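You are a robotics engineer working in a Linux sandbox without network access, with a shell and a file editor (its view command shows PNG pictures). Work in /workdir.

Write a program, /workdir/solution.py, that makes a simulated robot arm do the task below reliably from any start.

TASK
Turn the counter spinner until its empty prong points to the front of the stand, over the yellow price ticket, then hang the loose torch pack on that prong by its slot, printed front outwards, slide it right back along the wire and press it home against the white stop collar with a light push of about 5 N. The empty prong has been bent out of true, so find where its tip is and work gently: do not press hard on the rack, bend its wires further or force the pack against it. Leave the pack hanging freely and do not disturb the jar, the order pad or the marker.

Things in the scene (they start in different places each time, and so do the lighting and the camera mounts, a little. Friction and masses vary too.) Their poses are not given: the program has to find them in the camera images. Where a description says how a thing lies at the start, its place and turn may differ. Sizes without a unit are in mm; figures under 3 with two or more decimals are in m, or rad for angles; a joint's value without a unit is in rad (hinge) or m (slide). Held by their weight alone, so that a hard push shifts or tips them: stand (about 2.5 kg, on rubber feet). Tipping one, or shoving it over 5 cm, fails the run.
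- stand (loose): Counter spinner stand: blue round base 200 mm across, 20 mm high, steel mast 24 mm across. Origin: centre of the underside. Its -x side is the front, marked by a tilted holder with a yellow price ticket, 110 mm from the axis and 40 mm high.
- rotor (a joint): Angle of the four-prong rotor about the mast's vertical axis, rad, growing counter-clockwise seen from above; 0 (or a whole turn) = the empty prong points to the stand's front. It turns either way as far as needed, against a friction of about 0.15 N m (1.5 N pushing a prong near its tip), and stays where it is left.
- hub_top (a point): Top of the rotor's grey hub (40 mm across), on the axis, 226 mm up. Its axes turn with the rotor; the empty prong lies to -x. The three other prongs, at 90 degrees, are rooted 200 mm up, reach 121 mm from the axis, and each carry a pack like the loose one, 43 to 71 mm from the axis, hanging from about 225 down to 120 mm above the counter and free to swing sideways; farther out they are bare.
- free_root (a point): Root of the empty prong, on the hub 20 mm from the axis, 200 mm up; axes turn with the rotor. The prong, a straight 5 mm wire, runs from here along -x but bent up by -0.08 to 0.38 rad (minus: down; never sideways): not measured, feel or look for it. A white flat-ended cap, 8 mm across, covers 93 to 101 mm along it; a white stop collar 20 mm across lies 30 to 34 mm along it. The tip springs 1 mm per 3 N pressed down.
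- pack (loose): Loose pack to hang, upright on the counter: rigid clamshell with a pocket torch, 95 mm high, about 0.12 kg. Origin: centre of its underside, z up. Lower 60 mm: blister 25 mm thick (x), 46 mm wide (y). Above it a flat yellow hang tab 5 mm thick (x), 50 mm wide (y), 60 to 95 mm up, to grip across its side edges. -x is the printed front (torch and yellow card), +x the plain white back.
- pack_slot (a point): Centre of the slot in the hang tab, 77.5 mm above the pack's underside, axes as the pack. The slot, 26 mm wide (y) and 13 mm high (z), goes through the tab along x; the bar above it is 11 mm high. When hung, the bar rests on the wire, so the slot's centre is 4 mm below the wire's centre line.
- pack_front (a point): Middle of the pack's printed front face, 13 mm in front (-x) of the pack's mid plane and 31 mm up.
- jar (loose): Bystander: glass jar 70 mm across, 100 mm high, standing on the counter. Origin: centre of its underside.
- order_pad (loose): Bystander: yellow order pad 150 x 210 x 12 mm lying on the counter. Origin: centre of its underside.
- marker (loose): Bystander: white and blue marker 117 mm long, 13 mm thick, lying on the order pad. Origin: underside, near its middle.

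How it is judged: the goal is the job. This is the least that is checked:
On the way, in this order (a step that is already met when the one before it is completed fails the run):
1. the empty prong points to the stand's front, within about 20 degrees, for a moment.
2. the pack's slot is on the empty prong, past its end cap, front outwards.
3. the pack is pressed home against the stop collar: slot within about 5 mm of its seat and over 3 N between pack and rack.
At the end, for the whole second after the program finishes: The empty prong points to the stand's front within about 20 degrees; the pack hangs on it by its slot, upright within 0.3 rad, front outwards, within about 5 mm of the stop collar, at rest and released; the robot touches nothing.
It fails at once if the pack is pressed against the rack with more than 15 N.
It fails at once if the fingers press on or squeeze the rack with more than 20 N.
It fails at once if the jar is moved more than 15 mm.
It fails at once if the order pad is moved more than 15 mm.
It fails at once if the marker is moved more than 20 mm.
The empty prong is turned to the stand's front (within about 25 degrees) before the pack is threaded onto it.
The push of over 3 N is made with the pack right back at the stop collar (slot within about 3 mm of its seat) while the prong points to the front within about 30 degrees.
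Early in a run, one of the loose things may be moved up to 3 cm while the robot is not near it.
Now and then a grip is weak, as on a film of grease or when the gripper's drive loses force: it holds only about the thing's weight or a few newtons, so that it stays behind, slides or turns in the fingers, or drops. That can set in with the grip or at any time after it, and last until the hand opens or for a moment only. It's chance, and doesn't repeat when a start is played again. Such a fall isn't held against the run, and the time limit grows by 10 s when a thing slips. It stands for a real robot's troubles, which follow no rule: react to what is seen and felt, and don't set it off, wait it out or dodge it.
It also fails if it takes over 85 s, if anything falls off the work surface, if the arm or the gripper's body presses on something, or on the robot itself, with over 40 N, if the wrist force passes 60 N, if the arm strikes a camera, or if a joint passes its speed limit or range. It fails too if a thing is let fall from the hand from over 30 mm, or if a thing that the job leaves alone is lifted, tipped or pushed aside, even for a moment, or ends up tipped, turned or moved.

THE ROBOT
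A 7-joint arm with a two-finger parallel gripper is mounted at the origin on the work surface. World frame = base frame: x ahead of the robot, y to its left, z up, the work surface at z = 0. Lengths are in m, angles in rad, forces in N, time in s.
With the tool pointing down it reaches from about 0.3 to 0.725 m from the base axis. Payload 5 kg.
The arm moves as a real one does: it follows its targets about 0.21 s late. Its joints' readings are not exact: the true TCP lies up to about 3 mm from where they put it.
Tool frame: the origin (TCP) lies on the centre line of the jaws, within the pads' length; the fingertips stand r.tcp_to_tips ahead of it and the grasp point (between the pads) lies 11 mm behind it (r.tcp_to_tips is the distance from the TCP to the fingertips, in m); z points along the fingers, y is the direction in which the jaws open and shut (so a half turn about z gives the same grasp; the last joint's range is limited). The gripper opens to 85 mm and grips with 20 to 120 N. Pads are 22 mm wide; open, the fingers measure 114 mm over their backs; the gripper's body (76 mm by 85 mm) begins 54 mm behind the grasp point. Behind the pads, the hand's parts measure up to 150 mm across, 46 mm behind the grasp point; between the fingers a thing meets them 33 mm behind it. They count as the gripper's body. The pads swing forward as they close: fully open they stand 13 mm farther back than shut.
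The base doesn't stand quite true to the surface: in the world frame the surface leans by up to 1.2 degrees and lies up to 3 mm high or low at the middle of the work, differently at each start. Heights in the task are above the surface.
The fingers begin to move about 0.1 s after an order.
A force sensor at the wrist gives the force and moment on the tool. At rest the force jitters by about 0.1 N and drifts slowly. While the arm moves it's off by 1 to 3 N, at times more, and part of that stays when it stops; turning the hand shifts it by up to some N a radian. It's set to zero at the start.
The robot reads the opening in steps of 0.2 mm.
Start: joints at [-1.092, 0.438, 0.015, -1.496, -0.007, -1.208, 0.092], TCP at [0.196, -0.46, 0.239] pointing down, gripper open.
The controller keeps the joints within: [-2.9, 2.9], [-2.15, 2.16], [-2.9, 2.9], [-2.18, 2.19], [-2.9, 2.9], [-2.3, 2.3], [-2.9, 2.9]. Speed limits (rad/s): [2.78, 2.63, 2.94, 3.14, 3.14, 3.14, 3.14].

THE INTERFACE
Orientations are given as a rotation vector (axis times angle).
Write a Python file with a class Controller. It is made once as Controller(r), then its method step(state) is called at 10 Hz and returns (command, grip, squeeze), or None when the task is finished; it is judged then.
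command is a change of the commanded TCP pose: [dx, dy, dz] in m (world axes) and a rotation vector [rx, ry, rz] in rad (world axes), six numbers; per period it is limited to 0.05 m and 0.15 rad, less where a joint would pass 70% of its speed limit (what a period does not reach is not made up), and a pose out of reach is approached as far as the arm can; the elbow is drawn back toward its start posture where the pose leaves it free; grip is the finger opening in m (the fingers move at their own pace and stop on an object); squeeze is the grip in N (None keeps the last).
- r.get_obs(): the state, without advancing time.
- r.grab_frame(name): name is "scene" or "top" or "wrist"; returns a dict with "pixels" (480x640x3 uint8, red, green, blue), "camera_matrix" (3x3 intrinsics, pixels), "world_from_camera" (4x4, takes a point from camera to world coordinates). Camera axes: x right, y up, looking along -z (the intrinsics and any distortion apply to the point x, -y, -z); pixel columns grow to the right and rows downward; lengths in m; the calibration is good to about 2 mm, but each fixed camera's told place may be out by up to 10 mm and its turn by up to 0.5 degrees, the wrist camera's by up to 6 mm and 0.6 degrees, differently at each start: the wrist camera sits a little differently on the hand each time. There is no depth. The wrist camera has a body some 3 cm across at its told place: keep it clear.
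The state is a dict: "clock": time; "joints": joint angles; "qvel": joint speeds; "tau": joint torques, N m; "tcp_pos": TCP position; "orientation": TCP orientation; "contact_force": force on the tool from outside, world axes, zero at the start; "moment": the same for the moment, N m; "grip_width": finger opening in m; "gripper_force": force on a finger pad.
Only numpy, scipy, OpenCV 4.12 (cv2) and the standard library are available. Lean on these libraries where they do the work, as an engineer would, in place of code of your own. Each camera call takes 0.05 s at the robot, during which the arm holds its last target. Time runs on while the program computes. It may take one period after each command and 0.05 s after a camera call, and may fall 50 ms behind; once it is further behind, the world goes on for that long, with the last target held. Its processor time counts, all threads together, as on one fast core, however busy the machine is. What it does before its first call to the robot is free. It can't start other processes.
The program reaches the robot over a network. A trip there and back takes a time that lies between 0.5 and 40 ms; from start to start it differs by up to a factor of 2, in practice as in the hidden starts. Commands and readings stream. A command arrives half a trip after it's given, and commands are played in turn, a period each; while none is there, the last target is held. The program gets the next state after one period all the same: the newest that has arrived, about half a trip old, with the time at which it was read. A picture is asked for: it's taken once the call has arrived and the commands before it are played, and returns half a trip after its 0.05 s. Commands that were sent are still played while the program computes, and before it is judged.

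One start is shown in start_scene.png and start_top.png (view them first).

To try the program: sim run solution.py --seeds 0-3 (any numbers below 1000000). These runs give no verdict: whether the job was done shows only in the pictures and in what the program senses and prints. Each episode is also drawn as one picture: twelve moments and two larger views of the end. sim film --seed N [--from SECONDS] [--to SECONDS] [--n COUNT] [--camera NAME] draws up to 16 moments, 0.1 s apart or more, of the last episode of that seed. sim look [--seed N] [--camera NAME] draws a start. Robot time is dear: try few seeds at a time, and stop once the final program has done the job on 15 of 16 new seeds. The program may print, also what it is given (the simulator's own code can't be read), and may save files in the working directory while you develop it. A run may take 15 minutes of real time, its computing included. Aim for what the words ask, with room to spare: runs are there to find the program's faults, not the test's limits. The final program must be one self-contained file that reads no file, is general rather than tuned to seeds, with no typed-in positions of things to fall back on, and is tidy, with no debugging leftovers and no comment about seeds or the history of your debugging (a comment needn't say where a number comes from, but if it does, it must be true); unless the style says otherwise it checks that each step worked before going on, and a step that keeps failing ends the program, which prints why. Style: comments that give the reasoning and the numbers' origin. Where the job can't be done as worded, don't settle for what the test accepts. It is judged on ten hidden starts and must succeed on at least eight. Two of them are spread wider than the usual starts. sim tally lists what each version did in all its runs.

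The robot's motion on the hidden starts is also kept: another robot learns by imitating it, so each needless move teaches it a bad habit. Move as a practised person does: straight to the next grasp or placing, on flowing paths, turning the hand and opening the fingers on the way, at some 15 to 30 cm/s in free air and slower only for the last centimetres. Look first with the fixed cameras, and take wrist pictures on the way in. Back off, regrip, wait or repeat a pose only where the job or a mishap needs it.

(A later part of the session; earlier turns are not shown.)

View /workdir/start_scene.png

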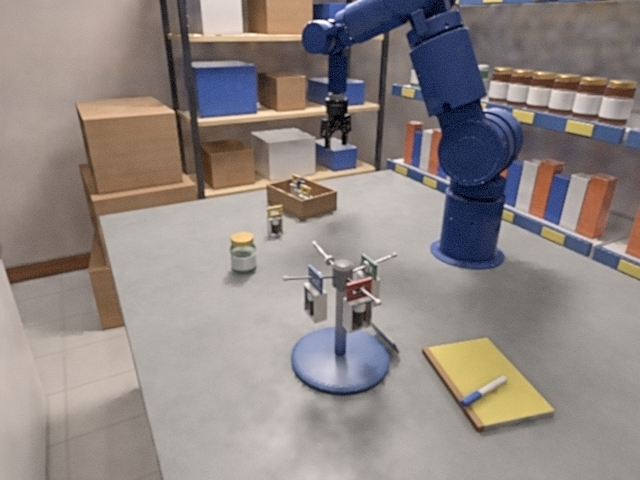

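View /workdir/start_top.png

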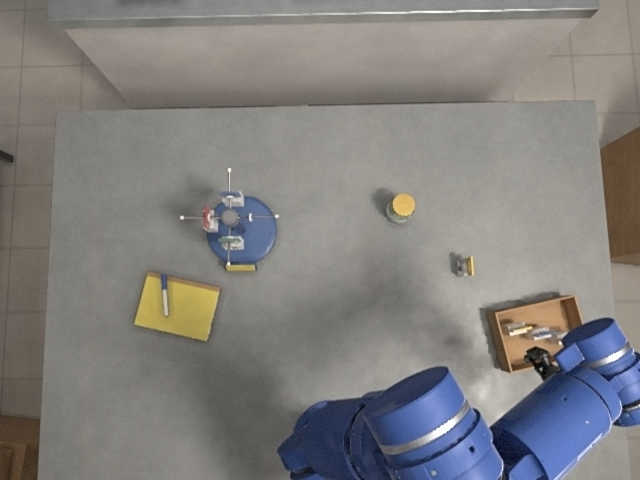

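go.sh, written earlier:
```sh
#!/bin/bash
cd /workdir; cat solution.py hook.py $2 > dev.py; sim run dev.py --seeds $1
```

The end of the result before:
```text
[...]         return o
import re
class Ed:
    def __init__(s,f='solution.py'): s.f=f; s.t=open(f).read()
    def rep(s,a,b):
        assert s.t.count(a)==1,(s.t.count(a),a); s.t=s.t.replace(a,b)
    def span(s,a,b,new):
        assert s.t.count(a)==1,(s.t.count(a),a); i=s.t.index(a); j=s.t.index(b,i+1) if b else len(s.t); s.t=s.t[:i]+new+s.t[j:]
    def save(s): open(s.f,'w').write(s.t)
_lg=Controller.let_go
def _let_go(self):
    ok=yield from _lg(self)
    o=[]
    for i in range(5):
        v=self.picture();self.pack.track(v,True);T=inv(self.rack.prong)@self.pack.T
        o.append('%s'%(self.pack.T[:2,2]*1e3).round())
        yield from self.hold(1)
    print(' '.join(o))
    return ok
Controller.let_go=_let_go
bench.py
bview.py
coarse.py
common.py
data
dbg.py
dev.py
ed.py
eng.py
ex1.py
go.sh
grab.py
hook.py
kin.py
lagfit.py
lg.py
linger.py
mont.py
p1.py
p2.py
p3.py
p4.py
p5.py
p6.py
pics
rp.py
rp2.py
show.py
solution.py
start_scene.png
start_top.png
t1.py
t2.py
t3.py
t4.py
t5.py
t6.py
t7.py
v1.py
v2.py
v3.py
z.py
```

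```bash
cd /workdir && sed -n 520,830p solution.py
```

```bash
cd /workdir && sed -n 830,1120p solution.py
```

```bash
cd /workdir && sim tally | tail -40; cat lg.py show.py
```

```text

class Controller:
    """The job is one generator, which yields a command every period."""

    def __init__(self, r):
        self.r, self.state = r, r.get_obs()
        self.grip, self.squeeze = self.state["grip_width"], SOFT
        self.start = self.sent = self.ref = self.hand()
        self.recent = deque([self.ref] * 4, maxlen=4)  # averaged, to round corners and ramp speed
        self.history = deque([(self.state["clock"], self.ref, np.zeros(6))], maxlen=12)
        self.trim, self.velocity, self.bias = np.zeros(6), np.zeros(3), np.zeros(3)
        self.forces = deque(maxlen=4)
        self.since_picture = 0
        self.rack = self.pack = self.held = self.home = None
        self.threaded = False
        self.back = 0.0  # evidence that the pack model's +x face is its back
        self.job = self.run()

    def step(self, state):
        elapsed = max(state["clock"] - self.state["clock"], PERIOD)
        self.velocity = np.subtract(state["tcp_pos"], self.state["tcp_pos"]) / elapsed
        self.state = state
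        self.forces.append(state["contact_force"])
        self.since_picture += 1
        try:
            return next(self.job), self.grip, self.squeeze
        except StopIteration:
            print("The pack hangs against the collar.")
        except Failure as why:
            print("Giving up:", why)
        return None

    def run(self):
        self.calibrate()
        self.survey()
        yield from self.turn_rotor()
        for _ in range(4):
            try:
                if self.threaded:
                    yield from self.regrip()
                else:
                    yield from self.pick()
                    yield from self.thread()
                yield from self.press()
                if (yield from self.let_go()):
                    return
            except Slipped:
                print("The pack has slipped in the fingers.")
                yield from self.recover()
        raise Failure("the pack keeps slipping or does not stay at the collar")

    # ------------------------------------------------------------------------------ moving

    def tcp(self):
        return pose(self.state["tcp_pos"], self.state["orientation"])

    def hand(self, near=None):
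        return hand_of(self.tcp(), near)

    def force(self):
        return self.state["contact_force"] - self.bias

    def command(self, ref, smooth=True, touching=False):
        """The command that takes the hand towards ref."""
        self.ref = ref
        self.recent.extend([ref] * (1 if smooth else len(self.recent)))
        goal = np.mean(self.recent, 0)

        # Joint friction leaves the hand 1 to 3 mm off its target, and a command that meets a joint's
        # speed limit is cut short. So the gap to where the hand should be by now is integrated into
        # a trim, less the trim still under way. It counts less when moving fast, hardly along the
        # motion (there it is mostly error in the lag), and never against a contact.
        times, goals, trims = map(np.array, zip(*self.history))
        due, played = (np.array([np.interp(self.state["clock"] - LAG, times, v) for v in past.T])
                       for past in (goals, trims))
        gap, v = due - self.hand(due[3]) - (self.trim - played), self.velocity
        gap[:3] -= v * (v @ gap[:3]) / (v @ v + 0.02 ** 2)
        for part, slack in ((gap[:3], 0.0002), (gap[3:], 0.004)):  # chasing less only makes joints jerk
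            part *= max(1 - slack / (norm(part) + 1e-9), 0)
        rate = (goal - goals[max(len(goals) - 5, 0)]) / (5 * PERIOD)
        pace = norm(rate[:3]) / 0.06 + norm(rate[3:]) / 0.5
        if not touching:
            self.trim = self.trim + 0.4 / (1 + pace ** 2) * gap
        self.history.append((self.r.get_obs()["clock"], goal, self.trim))

        change = goal + self.trim - self.sent
        change /= max(1, norm(change[:3]) / 0.049, norm(change[3:]) / 0.147)
        turn = hand_pose(self.sent + change)[:3, :3] @ hand_pose(self.sent)[:3, :3].T
        self.sent = self.sent + change
        return np.r_[change[:3], Rotation.from_matrix(turn).as_rotvec()]

    def follow(self, route, look=None):
        """Pass through route(), a list of (hand, speed) that is asked for anew each period, so
        that it follows what look() finds. A bare position takes whatever angles lie on the way."""
        leg = 0
        while leg < len(route()):
            if look:
                look()
            points, ref, time = route(), self.ref, PERIOD
            while leg < len(points) and time > 0:
                target, speed = points[leg]
                if len(target) == 3:
                    last = next(k for k in range(leg, len(points)) if len(points[k][0]) == 6)
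                    path = [ref[:3]] + [p[:3] for p, _ in points[leg:last + 1]]
                    lengths = norm(np.diff(path, axis=0), axis=1) + 1e-9
                    target = np.r_[target, ref[3:] + (points[last][0] - ref)[3:] * lengths[0] / lengths.sum()]
                needs = max(norm((target - ref)[:3]) / speed, norm((target - ref)[3:]) / TURN_RATE, 1e-6)
                ref = ref + (target - ref) * min(time / needs, 1)
                leg, time = leg + (needs <= time), time - needs
            yield self.command(ref)

    def arrive(self, within):
        """Wait for the lagging hand to reach the end of the route."""
        for _ in range(30):
            gap = self.hand(self.ref[3]) - self.ref
            if norm(gap[:3]) < within and norm(gap[3:]) < 0.03:
                return
            yield self.command(self.ref)
        raise Failure("the hand does not get to %s" % self.ref.round(3))

    def halt(self):
        """Drop the rest of the route: the next one starts from where the hand is."""
        self.ref = self.hand(self.ref[3])
        self.recent.extend([self.ref] * len(self.recent))

    def hold(self, periods, look=None):
        for _ in range(periods):
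            if look:
                look()
            yield self.command(self.ref)

    # ------------------------------------------------------------------------------ looking

    def calibrate(self):
        """Correct the wrist camera's told place by where the open pads appear."""
        wrist = View(self.r.grab_frame("wrist"))
        self.told_mount = inv(self.tcp()) @ wrist.T
        pads = Pads(self.state["grip_width"], self.r.tcp_to_tips)
        if not pads.track(wrist.placed(self.told_mount)):
            print("The pads are not clear in the wrist picture: using the camera's told place.")
        self.mount = pose(-pads.x) @ self.told_mount
        self.lens = wrist  # kept to tell, without taking a picture, what one would show

    def survey(self):
        top = View(self.r.grab_frame("top"))
        axis, self.front, empty = find_stand(top)
        self.rack = Rack([*axis, ROOT_HEIGHT, empty] + [MID_BEND] * 4)
        self.pack, self.back = Pack(find_pack(top, axis)), 0.0

    def stand_aside(self):
        """After a mishap: go back, above the rack, to the start, where the arm hides nothing."""
        up, aside = self.ref.copy(), self.start.copy()
        up[2] = aside[2] = 0.29
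        yield from self.follow(lambda: [(up, 0.2), (aside, FAST)])
        yield from self.arrive(0.03)

    def in_view(self, points):
        return self.lens.placed(self.tcp() @ self.mount).sees(points, 10)

    def picture(self):
        """A wrist picture in world axes, with the fingers and the held pack masked."""
        view = View(self.r.grab_frame("wrist"))
        tcp = view.T @ inv(self.told_mount)
        view.T, view.smear = tcp @ self.mount, 0.005 * self.velocity
        half = self.state["grip_width"] / 2
        for side in (-1, 1):  # each finger, and the links behind it
            view.solids += [(tcp, ((-0.013, side * half, -0.035), (0.013, side * (half + 0.016), 0.010))),
                            (tcp, ((-0.021, side * 0.012, -0.070), (0.021, side * 0.070, -0.030)))]
        if self.held:
            view.solids += [(tcp @ self.held.T, box) for box in (BLISTER, TAB)]
        self.since_picture = 0
        return view

    def look(self, rack=False, pack=False, every=2):
        """A picture holds the arm for 0.05 s, so take one only if it would show what is wanted."""
        if self.since_picture < every:
            return
        rack = rack and self.in_view(self.rack.along([0.0, 0.05, 0.095])).sum() >= 5
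        pack = pack and self.in_view(apply(self.pack.T, corners(*TAB))).all()
        if rack or pack:
            view = self.picture()
            if rack:
                # Far searches need the hub: a lone wire looks the same all along its length.
                hub = view.sees(self.rack.x[None, :3] + 0.026 * EZ, -40)[0]
                self.rack.track(view, hub and not self.threaded)
            view.solids += self.rack.solids
            if pack and self.pack.track(view, True):
                self.back += self.pack.back_evidence(view)

    def wait_for(self, found, look):
        """Stay and look if the pictures on the way have not yet shown something."""
        for _ in range(12):
            if found():
                break
            yield from self.hold(1, look)
        return found()

    def insist(self, found, look, what):
        if not (yield from self.wait_for(found, look)):
            raise Failure("the wrist camera cannot find " + what)

    # ------------------------------------------------------------------------------ the rotor

    def turn_rotor(self):
        for _ in range(3):
            if (yield from self.sweep()) and self.off_front() < np.radians(12):  # 20 are allowed
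                return
            print("The empty prong is not at the front yet: looking again.")
            if self.rack.misses:
                yield from self.stand_aside()
                self.survey()
        raise Failure("the empty prong does not come to the front")

    def off_front(self):
        return abs(wrap(self.rack.x[3] - self.front))

    def sweep(self):
        """Push a prong round with the shut fingertips (gripping the hub would take 20 N, too much)
        and say whether the rack was seen afterwards.

        The prong pushed is the one a quarter turn ahead of the empty one: it stays on the robot's
        side of the stand all the way, and it is not bent.
        """
        rack, rough, yaw = self.rack, self.rack.x[3], heading(self.rack.x)
        turn = wrap(self.front - rough)
        way = np.sign(turn) or 1.0

        def finger(ahead, height, radius=0.100):
            """`ahead` of the pushed prong's first place; 100 mm is between the packs and the caps."""
            pos = rack.x[:3] + radius * towards(rack.x[3] + way * (np.pi / 2 + ahead)) + height * EZ
            # Pointing straight down the arm reaches 0.725 m; leaning the hand out adds to that.
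            return np.r_[pos, yaw, -np.clip((norm(pos[:2]) - 0.66) * 3, 0, 0.35), 0]

        def look():
            self.look(rack=True, pack=abs(self.back) < 0.3)

        # Come in high and near the hub, where the camera sees the rack, and go down midway between
        # two prongs: that place stays clear even if the stand is nudged 3 cm at the last moment.
        seen, mid, low = rack.sightings, -np.pi / 4, 0.004
        self.grip = 0.0
        yield from self.follow(lambda: [(finger(mid, 0.13, 0.06), FAST), (finger(mid, 0.09, 0.09), 0.2)], look)
        if not (yield from self.wait_for(lambda: rack.sightings > seen + 1 and not rack.misses, look)):
            rack.misses += 1
            return False
        yield from self.follow(lambda: [(finger(mid, 0.04, 0.11), 0.2), (finger(mid + 0.1, low, 0.108), 0.15),
                                        (finger(-0.4, low), 0.15)], look)
        self.front += wrap(rack.x[3] - rough)  # what turned the rotor since the top picture turned the stand

        # The fingers' centre stays half a pad (0.11 rad) behind the wire that they push.
        end, jammed = abs(turn) - 0.11, False
        arc = [(finger(a, low), 0.15) for a in np.linspace(-0.4, end, 2 + int((end + 0.4) / 0.1))]
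        for command in self.follow(lambda: arc):
            yield command
            if norm(self.force()) > 8:  # turning takes 1.5 N, and the reading may be 3 N off
                jammed = True
                break
        if jammed:
            self.halt()
            rack.misses += 1
            return False
        yield from self.hold(2)

        out = [(finger(end - 0.05, 0.05), 0.2), (finger(end - 0.05, 0.12, 0.09), 0.25)]
        rack.x[3], seen = self.front, rack.sightings
        rack.loosen([0.001] * 3 + [0.06] + [0.03] * 4)
        yield from self.follow(lambda: out)

        def look_round():
            if rack.sightings == seen:  # a nudge during the push leaves the rotor up to 0.3 rad off
                rack.x[3] = self.front + (0, 0, 0.2, -0.2)[rack.misses % 4]
            look()

        return (yield from self.wait_for(lambda: rack.sightings > seen, look_round))

    # ------------------------------------------------------------------------------ the pack

    def upright(self):
        """The loose pack's pose; until its back is known, whichever way round is nearer."""
        T = self.pack.T
        swap = self.back < 0 if abs(self.back) > 0.1 else T[:3, 0] @ towards(self.ref[3]) < 0
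        return T @ pose(turn=np.pi * swap * EZ)

    @staticmethod
    def grasp(lean):
        """The TCP in the pack's axes: pads on the tab's edges, level with the slot so that pushing
        there cannot turn the pack, and the camera behind it, where it will see the prong. The grasp
        point is 11 mm behind the TCP."""
        return pose(SLOT, -lean * EY) @ FLIP @ pose(0.011 * EZ)

    def lean_for(self, pack):
        """At the grasp the camera is level with the prongs: lean the hand until it is clear."""
        wires = self.rack.along(np.linspace(0, CAP_TO, 11))[:, :2]
        for lean in np.arange(0, 0.5, 0.05):
            camera = (pack @ self.grasp(lean) @ self.mount)[:2, 3]
            if norm(wires - camera, axis=1).min() > 0.045:  # its body's 15 mm, a cap's 4, and margin
                break
        return lean

    def round_rack(self, start, end):
        """Places on the way from start to end that keep the hand, 130 mm across, off the prongs."""
        way = np.linspace(start[:3], end[:3], 5)[1:-1]
        out = (way - self.rack.x[:3]) * [1, 1, 0]
        r = norm(out, axis=1, keepdims=True)
        return [(p, FAST) for p in way + out * np.maximum(0.19 / r - 1, 0)]

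    def pick(self):
        pack, self.grip = self.pack, OPEN
        seen, lean = pack.sightings, 0.0

        def above(height):
            T = pose(height * EZ) @ self.upright() @ self.grasp(lean)
```

```text
            T = pose(height * EZ) @ self.upright() @ self.grasp(lean)
            # With the back facing the base both ways of turning are as long: keep to the one begun.
            out = heading(T[:3, 3])
            return hand_of(T, out + np.clip(self.ref[3] - out, -0.15, 0.15))

        def route():
            # Stay above the rack until well clear of it, and leave the hand unturned until it is
            # known which way to turn it.
            hover = above(0.11)
            if abs(self.back) <= 0.1:
                hover[3] = self.ref[3]
            over = self.rack.x[:3] + 0.08 * EZ
            out = towards(heading(hover[:3] - over)) * min(0.21, norm((hover[:3] - over)[:2]))
            return [(over + out if high else self.ref[:3], FAST), (hover, FAST)]

        def look():
            z = self.state["tcp_pos"][2]
            turning = abs(self.back) > 0.3 and pack.sightings > seen and self.ref[2] > 0.17
            self.look(rack=z > 0.28, pack=True, every=5 if turning else 2)

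        if norm(self.ref[:2] - pack.T[:2, 3]) > 0.03 or self.ref[2] > 0.1:
            high = self.ref[2] > 0.28
            yield from self.follow(route, look)
            yield from self.insist(lambda: pack.sightings > seen and not pack.misses, look, "the pack")
            if abs(self.back) <= 0.1:
                yield from self.follow(lambda: [(above(0.11), FAST)], look)
                yield from self.insist(lambda: abs(self.back) > 0.1, look, "which face is the front")
            lean = self.lean_for(self.upright())
            yield from self.follow(lambda: [(above(0.105), FAST), (above(0.03), 0.2)], look)
        else:  # it has just been put down and stands between the open fingers
            yield from self.insist(lambda: pack.sightings > seen, look, "the pack")
            lean = self.lean_for(self.upright())
        yield from self.follow(lambda: [(above(-0.002), 0.1)], look)
        yield from self.arrive(0.008)
        self.home = self.upright()
        yield from self.shut(self.home)

    def shut(self, pack):
        """The pads swing forward as they shut and would press the pack down on what it rests on.
        So the hand starts to rise first, timed to be moving when they meet it, and squeezes softly."""
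        rise = 0.0003 if self.threaded else 0.0015
        for period in range(5):
            if period == 2:
                self.grip, self.squeeze = SHUT_ON_TAB, SOFT
            yield self.command(self.ref + np.r_[rise * EZ, 0, 0, 0], smooth=False, touching=True)
        self.held = HeldPack(inv(self.tcp()) @ pack)
        self.taken = None

    def watch(self, every=2, allow=0.02):
        """Measure the pack in the hand, and the prong if that is in view. The route follows a pack
        that has shifted, until its slot or its foot has moved by more than `allow`."""
        if self.state["grip_width"] < SHUT_ON_TAB + 0.005:
            raise Slipped
        prong = self.in_view(self.rack.along([0.035, 0.07, 0.095], [0])).any()
        if self.since_picture < (min(every, 2) if prong and not self.threaded else every):
            return
        view = self.picture()
        close_up = view.placed(self.mount)
        close_up.solids = [(self.mount @ inv(view.T) @ T, box) for T, box in self.rack.solids]
        if self.held.track(close_up, True):
            ends = apply(self.held.T, np.array([SLOT, 0 * SLOT]))
            self.taken = ends if self.taken is None else self.taken
            self.squeeze = FIRM
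            if norm(ends - self.taken, axis=1).max() > allow:
                raise Slipped
        elif self.held.misses > 2:
            raise Slipped
        if prong:
            uv, normal = self.held.outline(close_up, self.held.x)[:2]
            along = 10 * normal[:, ::-1] * [1, -1]
            cv2.polylines(view.busy, np.stack([uv - along, uv + along], 1).astype(np.int32), False, 1, 9)
            self.rack.track(view)

    def recover(self):
        """Get the pack to rest on something, let go of it and find it again."""
        if self.threaded:
            self.pack = self.hung()
        else:
            self.halt()
            self.pack, self.back = Pack(self.home), 1.0
            try:
                yield from self.put_down()
            except Slipped:
                pass
        self.grip, self.held = OPEN, None
        yield from self.hold(3)

    def put_down(self):
        start = self.ref

        def above(height):
            return hand_of(pose(height * EZ) @ self.home @ inv(self.held.T), self.yaw_at_home)

        def route():
            far = norm(start[:2] - self.home[:2, 3]) > 0.03
            way = self.round_rack(start, above(0.13)) + [(above(0.13), FAST)] if far else []
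            return way + [(above(0.012), 0.2), (above(0.002), 0.06)]

        yield from self.follow(route, lambda: self.watch(allow=np.inf))
        yield from self.arrive(0.003)

    # ------------------------------------------------------------------------------ hanging

    def skew(self):
        """How far the pack is held out of square with the wire, towards upright.

        Square is best for the cap's clearance and for lying flat on the collar, but a pack let go
        off its hanging tilt swings on for many seconds. Filmed, it hangs 0.04 rad out at the foot,
        on the bar's front edge. Beyond a skew of 0.2 rad the collar's rim stops the swing at once,
        so on steeper wires it can be held squarer again. (Up is square to the counter, as the
        standing pack showed it; that is as noisy as it is large, so half of it is believed.)
        """
        bend = self.rack.x[4] + 0.5 * self.home[:3, 2] @ towards(self.rack.x[3])
        return np.interp(bend, [-0.1, -0.04, 0.04, 0.235, 0.38], [-0.06, 0, 0, 0.195, 0.05])

    def on_prong(self, along, side=0.0, up=0.0):
        """The hand that puts the slot there in the prong's axes, the pack's front outwards."""
        slot = self.rack.prong @ pose([along, side, up], self.skew() * EY) @ pose(turn=np.pi * EZ)
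        return hand_of(slot @ pose(-SLOT) @ inv(self.held.T))

    def slot(self):
        """Where the slot is in the prong's axes."""
        return apply(inv(self.rack.prong) @ self.tcp() @ self.held.T, SLOT)

    def push(self):
        """The rack's force on the pack, outwards along the wire."""
        return self.force() @ self.rack.prong[:3, 0]

    def thread(self):
        self.yaw_at_home = self.ref[3]
        # Straight up until the camera is above the rack, then until the pack is above the jar.
        # A pack that slips this early is best put down again at once.
        raised = self.ref + np.r_[0.06 * EZ, 0, 0, 0]
        yield from self.follow(lambda: [(raised, 0.2)], lambda: self.watch(allow=0.004))
        way = [(raised[:3] + 0.07 * EZ, FAST)]
        for up in (0, 0, 0.002, -0.002):  # if the cap keeps meeting the tab, feel higher and lower
            if (yield from self.approach(way)) and (yield from self.enter(up)):
                break
            print("The slot has not found the cap: looking again.")
            yield from self.step_back()
            way = []
        else:
            raise Failure("the slot does not go over the cap")
        self.threaded = True
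        yield from self.slide(up)

    def approach(self, way):
        """Come in from the side, 55 mm out from the cap: there the camera sees the cap clear of
        the pack, and from angles different enough to fix its height."""
        rack, seen, side = self.rack, self.rack.sightings, np.sign(self.slot()[1])
        rack.loosen(rack.ELSEWHERE)

        def route():
            beside = self.on_prong(MOUTH + 0.055, side * 0.10, 0.010)
            return (way + (self.round_rack(way[0][0], beside) if way else [])
                    + [(beside, FAST), (self.on_prong(MOUTH + 0.052, side * 0.025), 0.14),
                       (self.on_prong(MOUTH + 0.040), 0.08)])

        def watch():
            low = self.state["tcp_pos"][2] < 0.17
            self.watch(2, 0.004) if low else self.watch(4)

        yield from self.follow(route, watch)
        if not (yield from self.wait_for(lambda: rack.sightings > seen and not rack.misses, self.watch)):
            return False
        yield from self.follow(lambda: [(self.on_prong(MOUTH + 0.010), 0.06)], self.watch)
        return (yield from self.wait_for(lambda: rack.doubt(CAP_TO) < 0.0009 and not rack.misses, self.watch))

    def enter(self, up):
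        """Feel the slot over the cap, and say whether it went.

        It sets off from 8 mm out once it is lined up, and then keeps an even 15 mm/s, at which the
        joints run truer than when creeping. The arm stops too late to rely on the force alone,
        so the target goes only 1.5 mm past the cap's face until the slot has followed it there.
        """
        along, bumps, self.bias = MOUTH + 0.010, 0, np.mean(self.forces, 0)
        for _ in range(70):
            past = CAP_RADIUS * abs(self.skew())  # a skewed tab's far edge meets the cap this much later
            slot = self.slot() - [MOUTH, 0, up]
            lined_up = abs(slot[1]) < 0.005 and abs(slot[2]) < 0.0012 + max(slot[0] - 0.009, 0) / 8
            if slot[0] > 0.006:
                self.watch()
            if self.push() > 2.5 and along < MOUTH + 0.008:
                along, bumps = MOUTH + 0.008, bumps + 1
                if bumps == 2 or slot[0] > 0.003:
                    return False
            elif slot[0] < -0.0008 - past and along < MOUTH:
                return True
            elif along != MOUTH + 0.008 or (lined_up and slot[0] > 0.006):
                stop = MOUTH + 0.008 if along > MOUTH + 0.008 and not lined_up else MOUTH - 0.0015 - past
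                along = max(along - 0.0015, stop)
            yield self.command(self.on_prong(along, up=up), touching=self.push() > 1.5)
        return False

    def step_back(self):
        """Draw back, and if the prong is not where it was, look at the whole rack from above."""
        rack, back = self.rack, self.on_prong(MOUTH + 0.06)
        yield from self.follow(lambda: [(back, 0.1)])
        yield from self.hold(4, self.watch)
        if rack.misses:
            high = np.r_[back[:2], rack.x[2] + 0.15, back[3], 0, 0]  # the pack's foot clears the cap
            over = np.r_[rack.x[:2] + 0.05 * towards(rack.x[3])[:2], high[2:]]
            yield from self.follow(lambda: [(high, 0.2), (over, 0.2)])
            yield from self.arrive(0.02)
            seen = rack.sightings
            yield from self.insist(lambda: rack.sightings > seen + 1, lambda: self.look(rack=True), "the rack")
            if self.off_front() > np.radians(18):
                raise Failure("the empty prong has been turned away from the front")
            yield from self.follow(lambda: [(np.r_[self.on_prong(MOUTH + 0.07)[:2], high[2:]], 0.2)])

    def slide(self, up):
        """Along the wire without touching it, sinking until the bar is 1.6 mm above it: the hand
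        strays by about a millimetre as the push builds up, and the wire is stiff near its root."""
        def watch():
            nonlocal up
            self.watch(3)
            up += self.give_way()

        skew = abs(self.skew())
        low = WIRE_RADIUS - HALF_SLOT * np.cos(skew) + HALF_TAB * np.sin(skew) + 0.0016
        touch = SEAT + (COLLAR_RADIUS + low) * np.tan(skew)  # skewed, the tab meets the collar's rim
        yield from self.follow(lambda: [(self.on_prong(CAP_FROM - 0.005, up=up), 0.05),
                                        (self.on_prong(touch + 0.010, up=up + 0.8 * low), 0.07),
                                        (self.on_prong(touch + 0.004, up=up + low), 0.035)], watch)
        yield from self.follow(lambda: [(self.on_prong(touch + 0.0012, up=up + low), 0.015)])

    def give_way(self):
        """The step up or down that eases a rub of over 2 N on the wire, a third of it each period."""
        lift = self.force() @ self.rack.prong[:3, 2]
        return np.sign(lift) * max(abs(lift) - 2, 0) / STIFFNESS / 3

    def press(self):
        """Push on along the wire until the collar pushes back with 5 N.

        The force shows a command some three periods late, so each step is sized as though the
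        steps still under way were all squeezing already. It does not draw back for a small
        overshoot: the joints reverse unevenly, which would dip the pack onto the wire.
        """
        out, _, up = self.rack.prong[:3, :3].T
        self.bias = np.mean(self.forces, 0)
        under_way, felt = deque([0.0003] * 3, maxlen=3), 0
        for period in range(50):
            push = self.push()
            felt = felt + 1 if push > PUSH - 1 else 0
            if felt == 2:
                return
            if self.slot()[0] < SEAT - 0.003 and not felt:  # the hand has gone on without the pack
                break
            advance = (PUSH + 0.5 - push) / STIFFNESS - sum(under_way)
            under_way.append(np.clip(advance, 0, 0.00018) if period > 2 else 0.0002)
            step = self.give_way() * up - under_way[-1] * out * (period > 2)
            yield self.command(self.ref + np.r_[step, 0, 0, 0], smooth=period < 3, touching=push > 1)
        raise Slipped

    def hung(self):
        """The pack as it will hang once it is let go: upright, its bar on the wire."""
        slot = apply(self.rack.prong, np.array([max(self.slot()[0], SEAT), 0, WIRE_RADIUS - HALF_SLOT]))
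        return HungPack(pose(slot, (self.rack.x[3] + np.pi) * EZ) @ pose(-SLOT))

    def let_go(self):
        """Open, draw the hand out and see whether the pack hangs at the collar."""
        rack, pack = self.rack, self.hung()
        self.pack, self.held = pack, None
        # Hung a little off centre, the pack would rock for a long time. Opening slowly lets it
        # lean on a pad until it hangs still.
        for self.grip in (*np.arange(0.0502, 0.0525, 0.0005), OPEN):
            yield self.command(self.ref, touching=True)
        clear = self.ref + np.r_[0.06 * EZ, 0, 0, 0]
        yield from self.follow(lambda: [(clear, 0.15)])
        yield from self.arrive(0.02)
        yield from self.insist(lambda: pack.sightings, lambda: self.look(pack=True), "the hung pack")
        return apply(inv(rack.prong) @ pack.T, SLOT)[0] < SEAT + 0.0035 and pack.T[2, 2] > np.cos(0.25)

    def regrip(self):
        """Take the pack again where it hangs and bring it to the collar. The hand keeps its angle:
        turning it makes it stray by millimetres, which on the stiff wire means tens of newtons."""
        pack, seen = self.pack, self.pack.sightings
        yield from self.insist(lambda: pack.sightings > seen + 1, lambda: self.look(pack=True), "the hung pack")
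        reach = 0.011 * hand_pose(self.ref)[:3, 2]
        grasp = np.r_[apply(pack.T, SLOT) + reach, self.ref[3:]]
        yield from self.follow(lambda: [(grasp, 0.1)])
        yield from self.arrive(0.002)
        yield from self.shut(pack.T)
        yield from self.hold(2, self.watch)
        short = max(self.slot()[0] - SEAT - 0.002, 0)
        near = self.ref - np.r_[short * self.rack.prong[:3, 0], 0, 0, 0]
        yield from self.follow(lambda: [(near, 0.03)])
```

```text
version 1, grab.py: 12 runs, on seeds 0-11; peak wrist force 0 N, highest fall 0 mm, largest shift of a thing to be left alone 0 mm
version 2, ex1.py: 3 runs, on seeds 1-2,7; peak wrist force 2 N, highest fall 0 mm, largest shift of a thing to be left alone 0 mm
version 3, dev.py: 2 runs, on seeds 2,7; peak wrist force 64 N, highest fall 0 mm, largest shift of a thing to be left alone 0 mm
version 4, dev.py: 2 runs, on seeds 2,7; peak wrist force 48 N, highest fall 0 mm, largest shift of a thing to be left alone 0 mm
version 5, dev.py: 4 runs, on seeds 1-2,7,11; peak wrist force 10 N, highest fall 1 mm, largest shift of a thing to be left alone 0 mm
version 6, dev.py: 4 runs, on seeds 1-2,7,11; peak wrist force 11 N, highest fall 0 mm, largest shift of a thing to be left alone 0 mm
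version 7, dev.py: 8 runs, on seeds 0-1,3-6,8-9; peak wrist force 15 N, highest fall 1 mm, largest shift of a thing to be left alone 0 mm
version 8, dev.py: 8 runs, on seeds 3,5-6,9-10,12-14; peak wrist force 22 N, highest fall 1 mm, largest shift of a thing to be left alone 0 mm
The program as it stands hasn't run.
from dbg import *
import sys
def load(n):
    R=dict(steps=[],frames=[],fits=[])
    with open(glob.glob(f'/workdir/data/r_{n}*.pkl')[0],'rb') as f:
        while True:
            try: d=pickle.load(f)
            except Exception: break
            for k in R: R[k]+=d[k]
    return R
if __name__=='__main__':
    R=load(sys.argv[1]);a,b=map(float,sys.argv[2:4])
    for i,d in enumerate(R['steps']):
        s=d['st']
        if not a<=s['clock']<=b: continue
        o='%.2f %-16s c%3d p%s F%s w%.1f'%(s['clock'],d['ph'][-16:],d['cpu']*1e3,(s['tcp_pos']*1e3).round(1),s['contact_force'].round(1),s['grip_width']*1e3)
        if 'slot' in d: o+=' slot%s push %.1f trim%s dbt %.2f'%((d['slot']*1e3).round(1),d['push'],(d['trim'][:3]*1e3).round(1),d['doubt']*1e3)
        else: o+=' ref%s'%(d['ref']*1e3).round(0)
        print(o)
        if len(sys.argv)>4:
          for f in R['fits']:
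            if R['frames'][f['f']][2]==i: print('       ',f['f'],f['cls'],'wide' if f['wide'] else '',f['ok'],'%.2f'%f.get('share',0),(f['x']*1e3).round(1))
from lg import *
import solution as S
def overlay(R,i,z=1,box=None,override=None):
    n,f,k=R['frames'][i];im=f['pixels'][...,::-1].copy();v=S.View(f)
    if box: im=im[box[1]:box[3],box[0]:box[2]]
    im=cv2.resize(im,None,fx=z,fy=z,interpolation=cv2.INTER_CUBIC)
    last={F['cls']:F for F in R['fits'] if F['f']==i}
    for F in last.values():
        if F['cls']=='Pads': continue
        m=S.Rack(F['x']) if F['cls']=='Rack' else S.Pack(F['exp']);v.T=F['T']
        for p in m.outline(v,F['x'])[0]-(box[:2] if box else 0): cv2.circle(im,tuple(np.int32(np.rint(((p+.5)*z-.5)*16))),14,(0,255,0) if F['ok'] else (0,0,255),-1,cv2.LINE_AA,4)
    cv2.putText(im,'%d %.1fs'%(i,R['steps'][min(k,len(R['steps'])-1)]['st']['clock']),(5,20),0,.6,(0,255,255),2)
    return im
if __name__=='__main__':
    R=load(sys.argv[1]);sheet([overlay(R,int(i)) for i in sys.argv[2].split(',')],3)
```

```bash
cd /workdir && cat > f1.py <<'E'
# faults: first grip does not close (pack stays behind), first entry 4 mm too high, first press gives up
_n=dict(shut=0,enter=0,press=0)
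_st=Controller.step
def _step(s,st):
    o=_st(s,st)
    if o is not None and _n['shut']==1 and o[1]<0.0515 and s.held: o=(o[0],0.0515,o[2])
    return o
Controller.step=_step
_s=Controller.shut
def _shut(s,p):
    _n['shut']+=1
    yield from _s(s,p)
Controller.shut=_shut
_e=Controller.enter
def _enter(s,up):
    _n['enter']+=1
    return (yield from _e(s,up+(0.0045 if _n['enter']==1 else 0)))
Controller.enter=_enter
_p=Controller.press
def _press(s):
    _n['press']+=1
    if _n['press']==1:
        yield from s.hold(3)
        raise Slipped
    yield from _p(s)
Controller.press=_press
E
./go.sh 2,7 f1.py
```

```text
seed 2: ran (39.01 s, 0.23 s of it while the program computed)
  peaks (forces smoothed over 0.04 s; joint_speed as a share of its limit): {'wrist_N': 11.53, 'joint_speed': 0.39}
  printed:
    475_016
    The pack has slipped in the fingers.
    The slot has not found the cap: looking again.
    The pack has slipped in the fingers.
    The pack has slipped in the fingers.
    The pack has slipped in the fingers.
    Giving up: the pack keeps slipping or does not stay at the collar
      sweep@0.0 pick@7.0 _shut@10.3 thread@10.8 put_down@11.1 recover@12.1 pick@12.4 _shut@13.2 thread@13.7 approach@14.2 enter@17.8 step_back@21.2 approach@22.4 enter@24.9 slide@26.6 _press@28.1 recover@28.4 regrip@28.7 _shut@29.9 regrip@30.4 press@30.8 recover@33.5 regrip@33.8 _shut@34.5 regrip@35.0 press@35.4 recover@37.4 end@37.7
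    bend 0.255 rotor err -1.0 back 1.70 end slot [ 0.  0. -4.] tilt 0.00 Fmax {'sweep': 3.9, 'thread/f': 2.3, 'enter': 7.2, 'slide': 1.8, 'let_go': 0.0} gf 45 mouth [[0.1, 3.3], [0.7, 0.3], [-0.5, -0.2], [-0.5, -0.2], [-0.1, -0.3]] seat [] maxpush 0.9
seed 7: stopped at 30.01 s: the program stopped with an error, or used up its computing time (30.01 s, 0.13 s of it while the program computed)
  peaks (forces smoothed over 0.04 s; joint_speed as a share of its limit): {'wrist_N': 13.57, 'joint_speed': 0.42}
  printed:
    Traceback (most recent call last):
      File "/workdir/dev.py", line 1164, in _step
        o=_st(s,st)
      File "/workdir/dev.py", line 1154, in step
        _pk.dump({k:v[s._n[k]:] for k,v in _REC.items()},s._f);s._f.flush();s._n={k:len(v) for k,v in _REC.items()}
        ~~~~~~~~^^^^^^^^^^^^^^^^^^^^^^^^^^^^^^^^^^^^^^^^^^^^^^
    OSError: [Errno 27] File too large
    580_154
    The pack has slipped in the fingers.
    The slot has not found the cap: looking again.
    The pack has slipped in the fingers.
seed 2 drawn, picture: /workdir/pics/film_45_2.png
seed 7 drawn, picture: /workdir/pics/film_45_7.png
2 run
```

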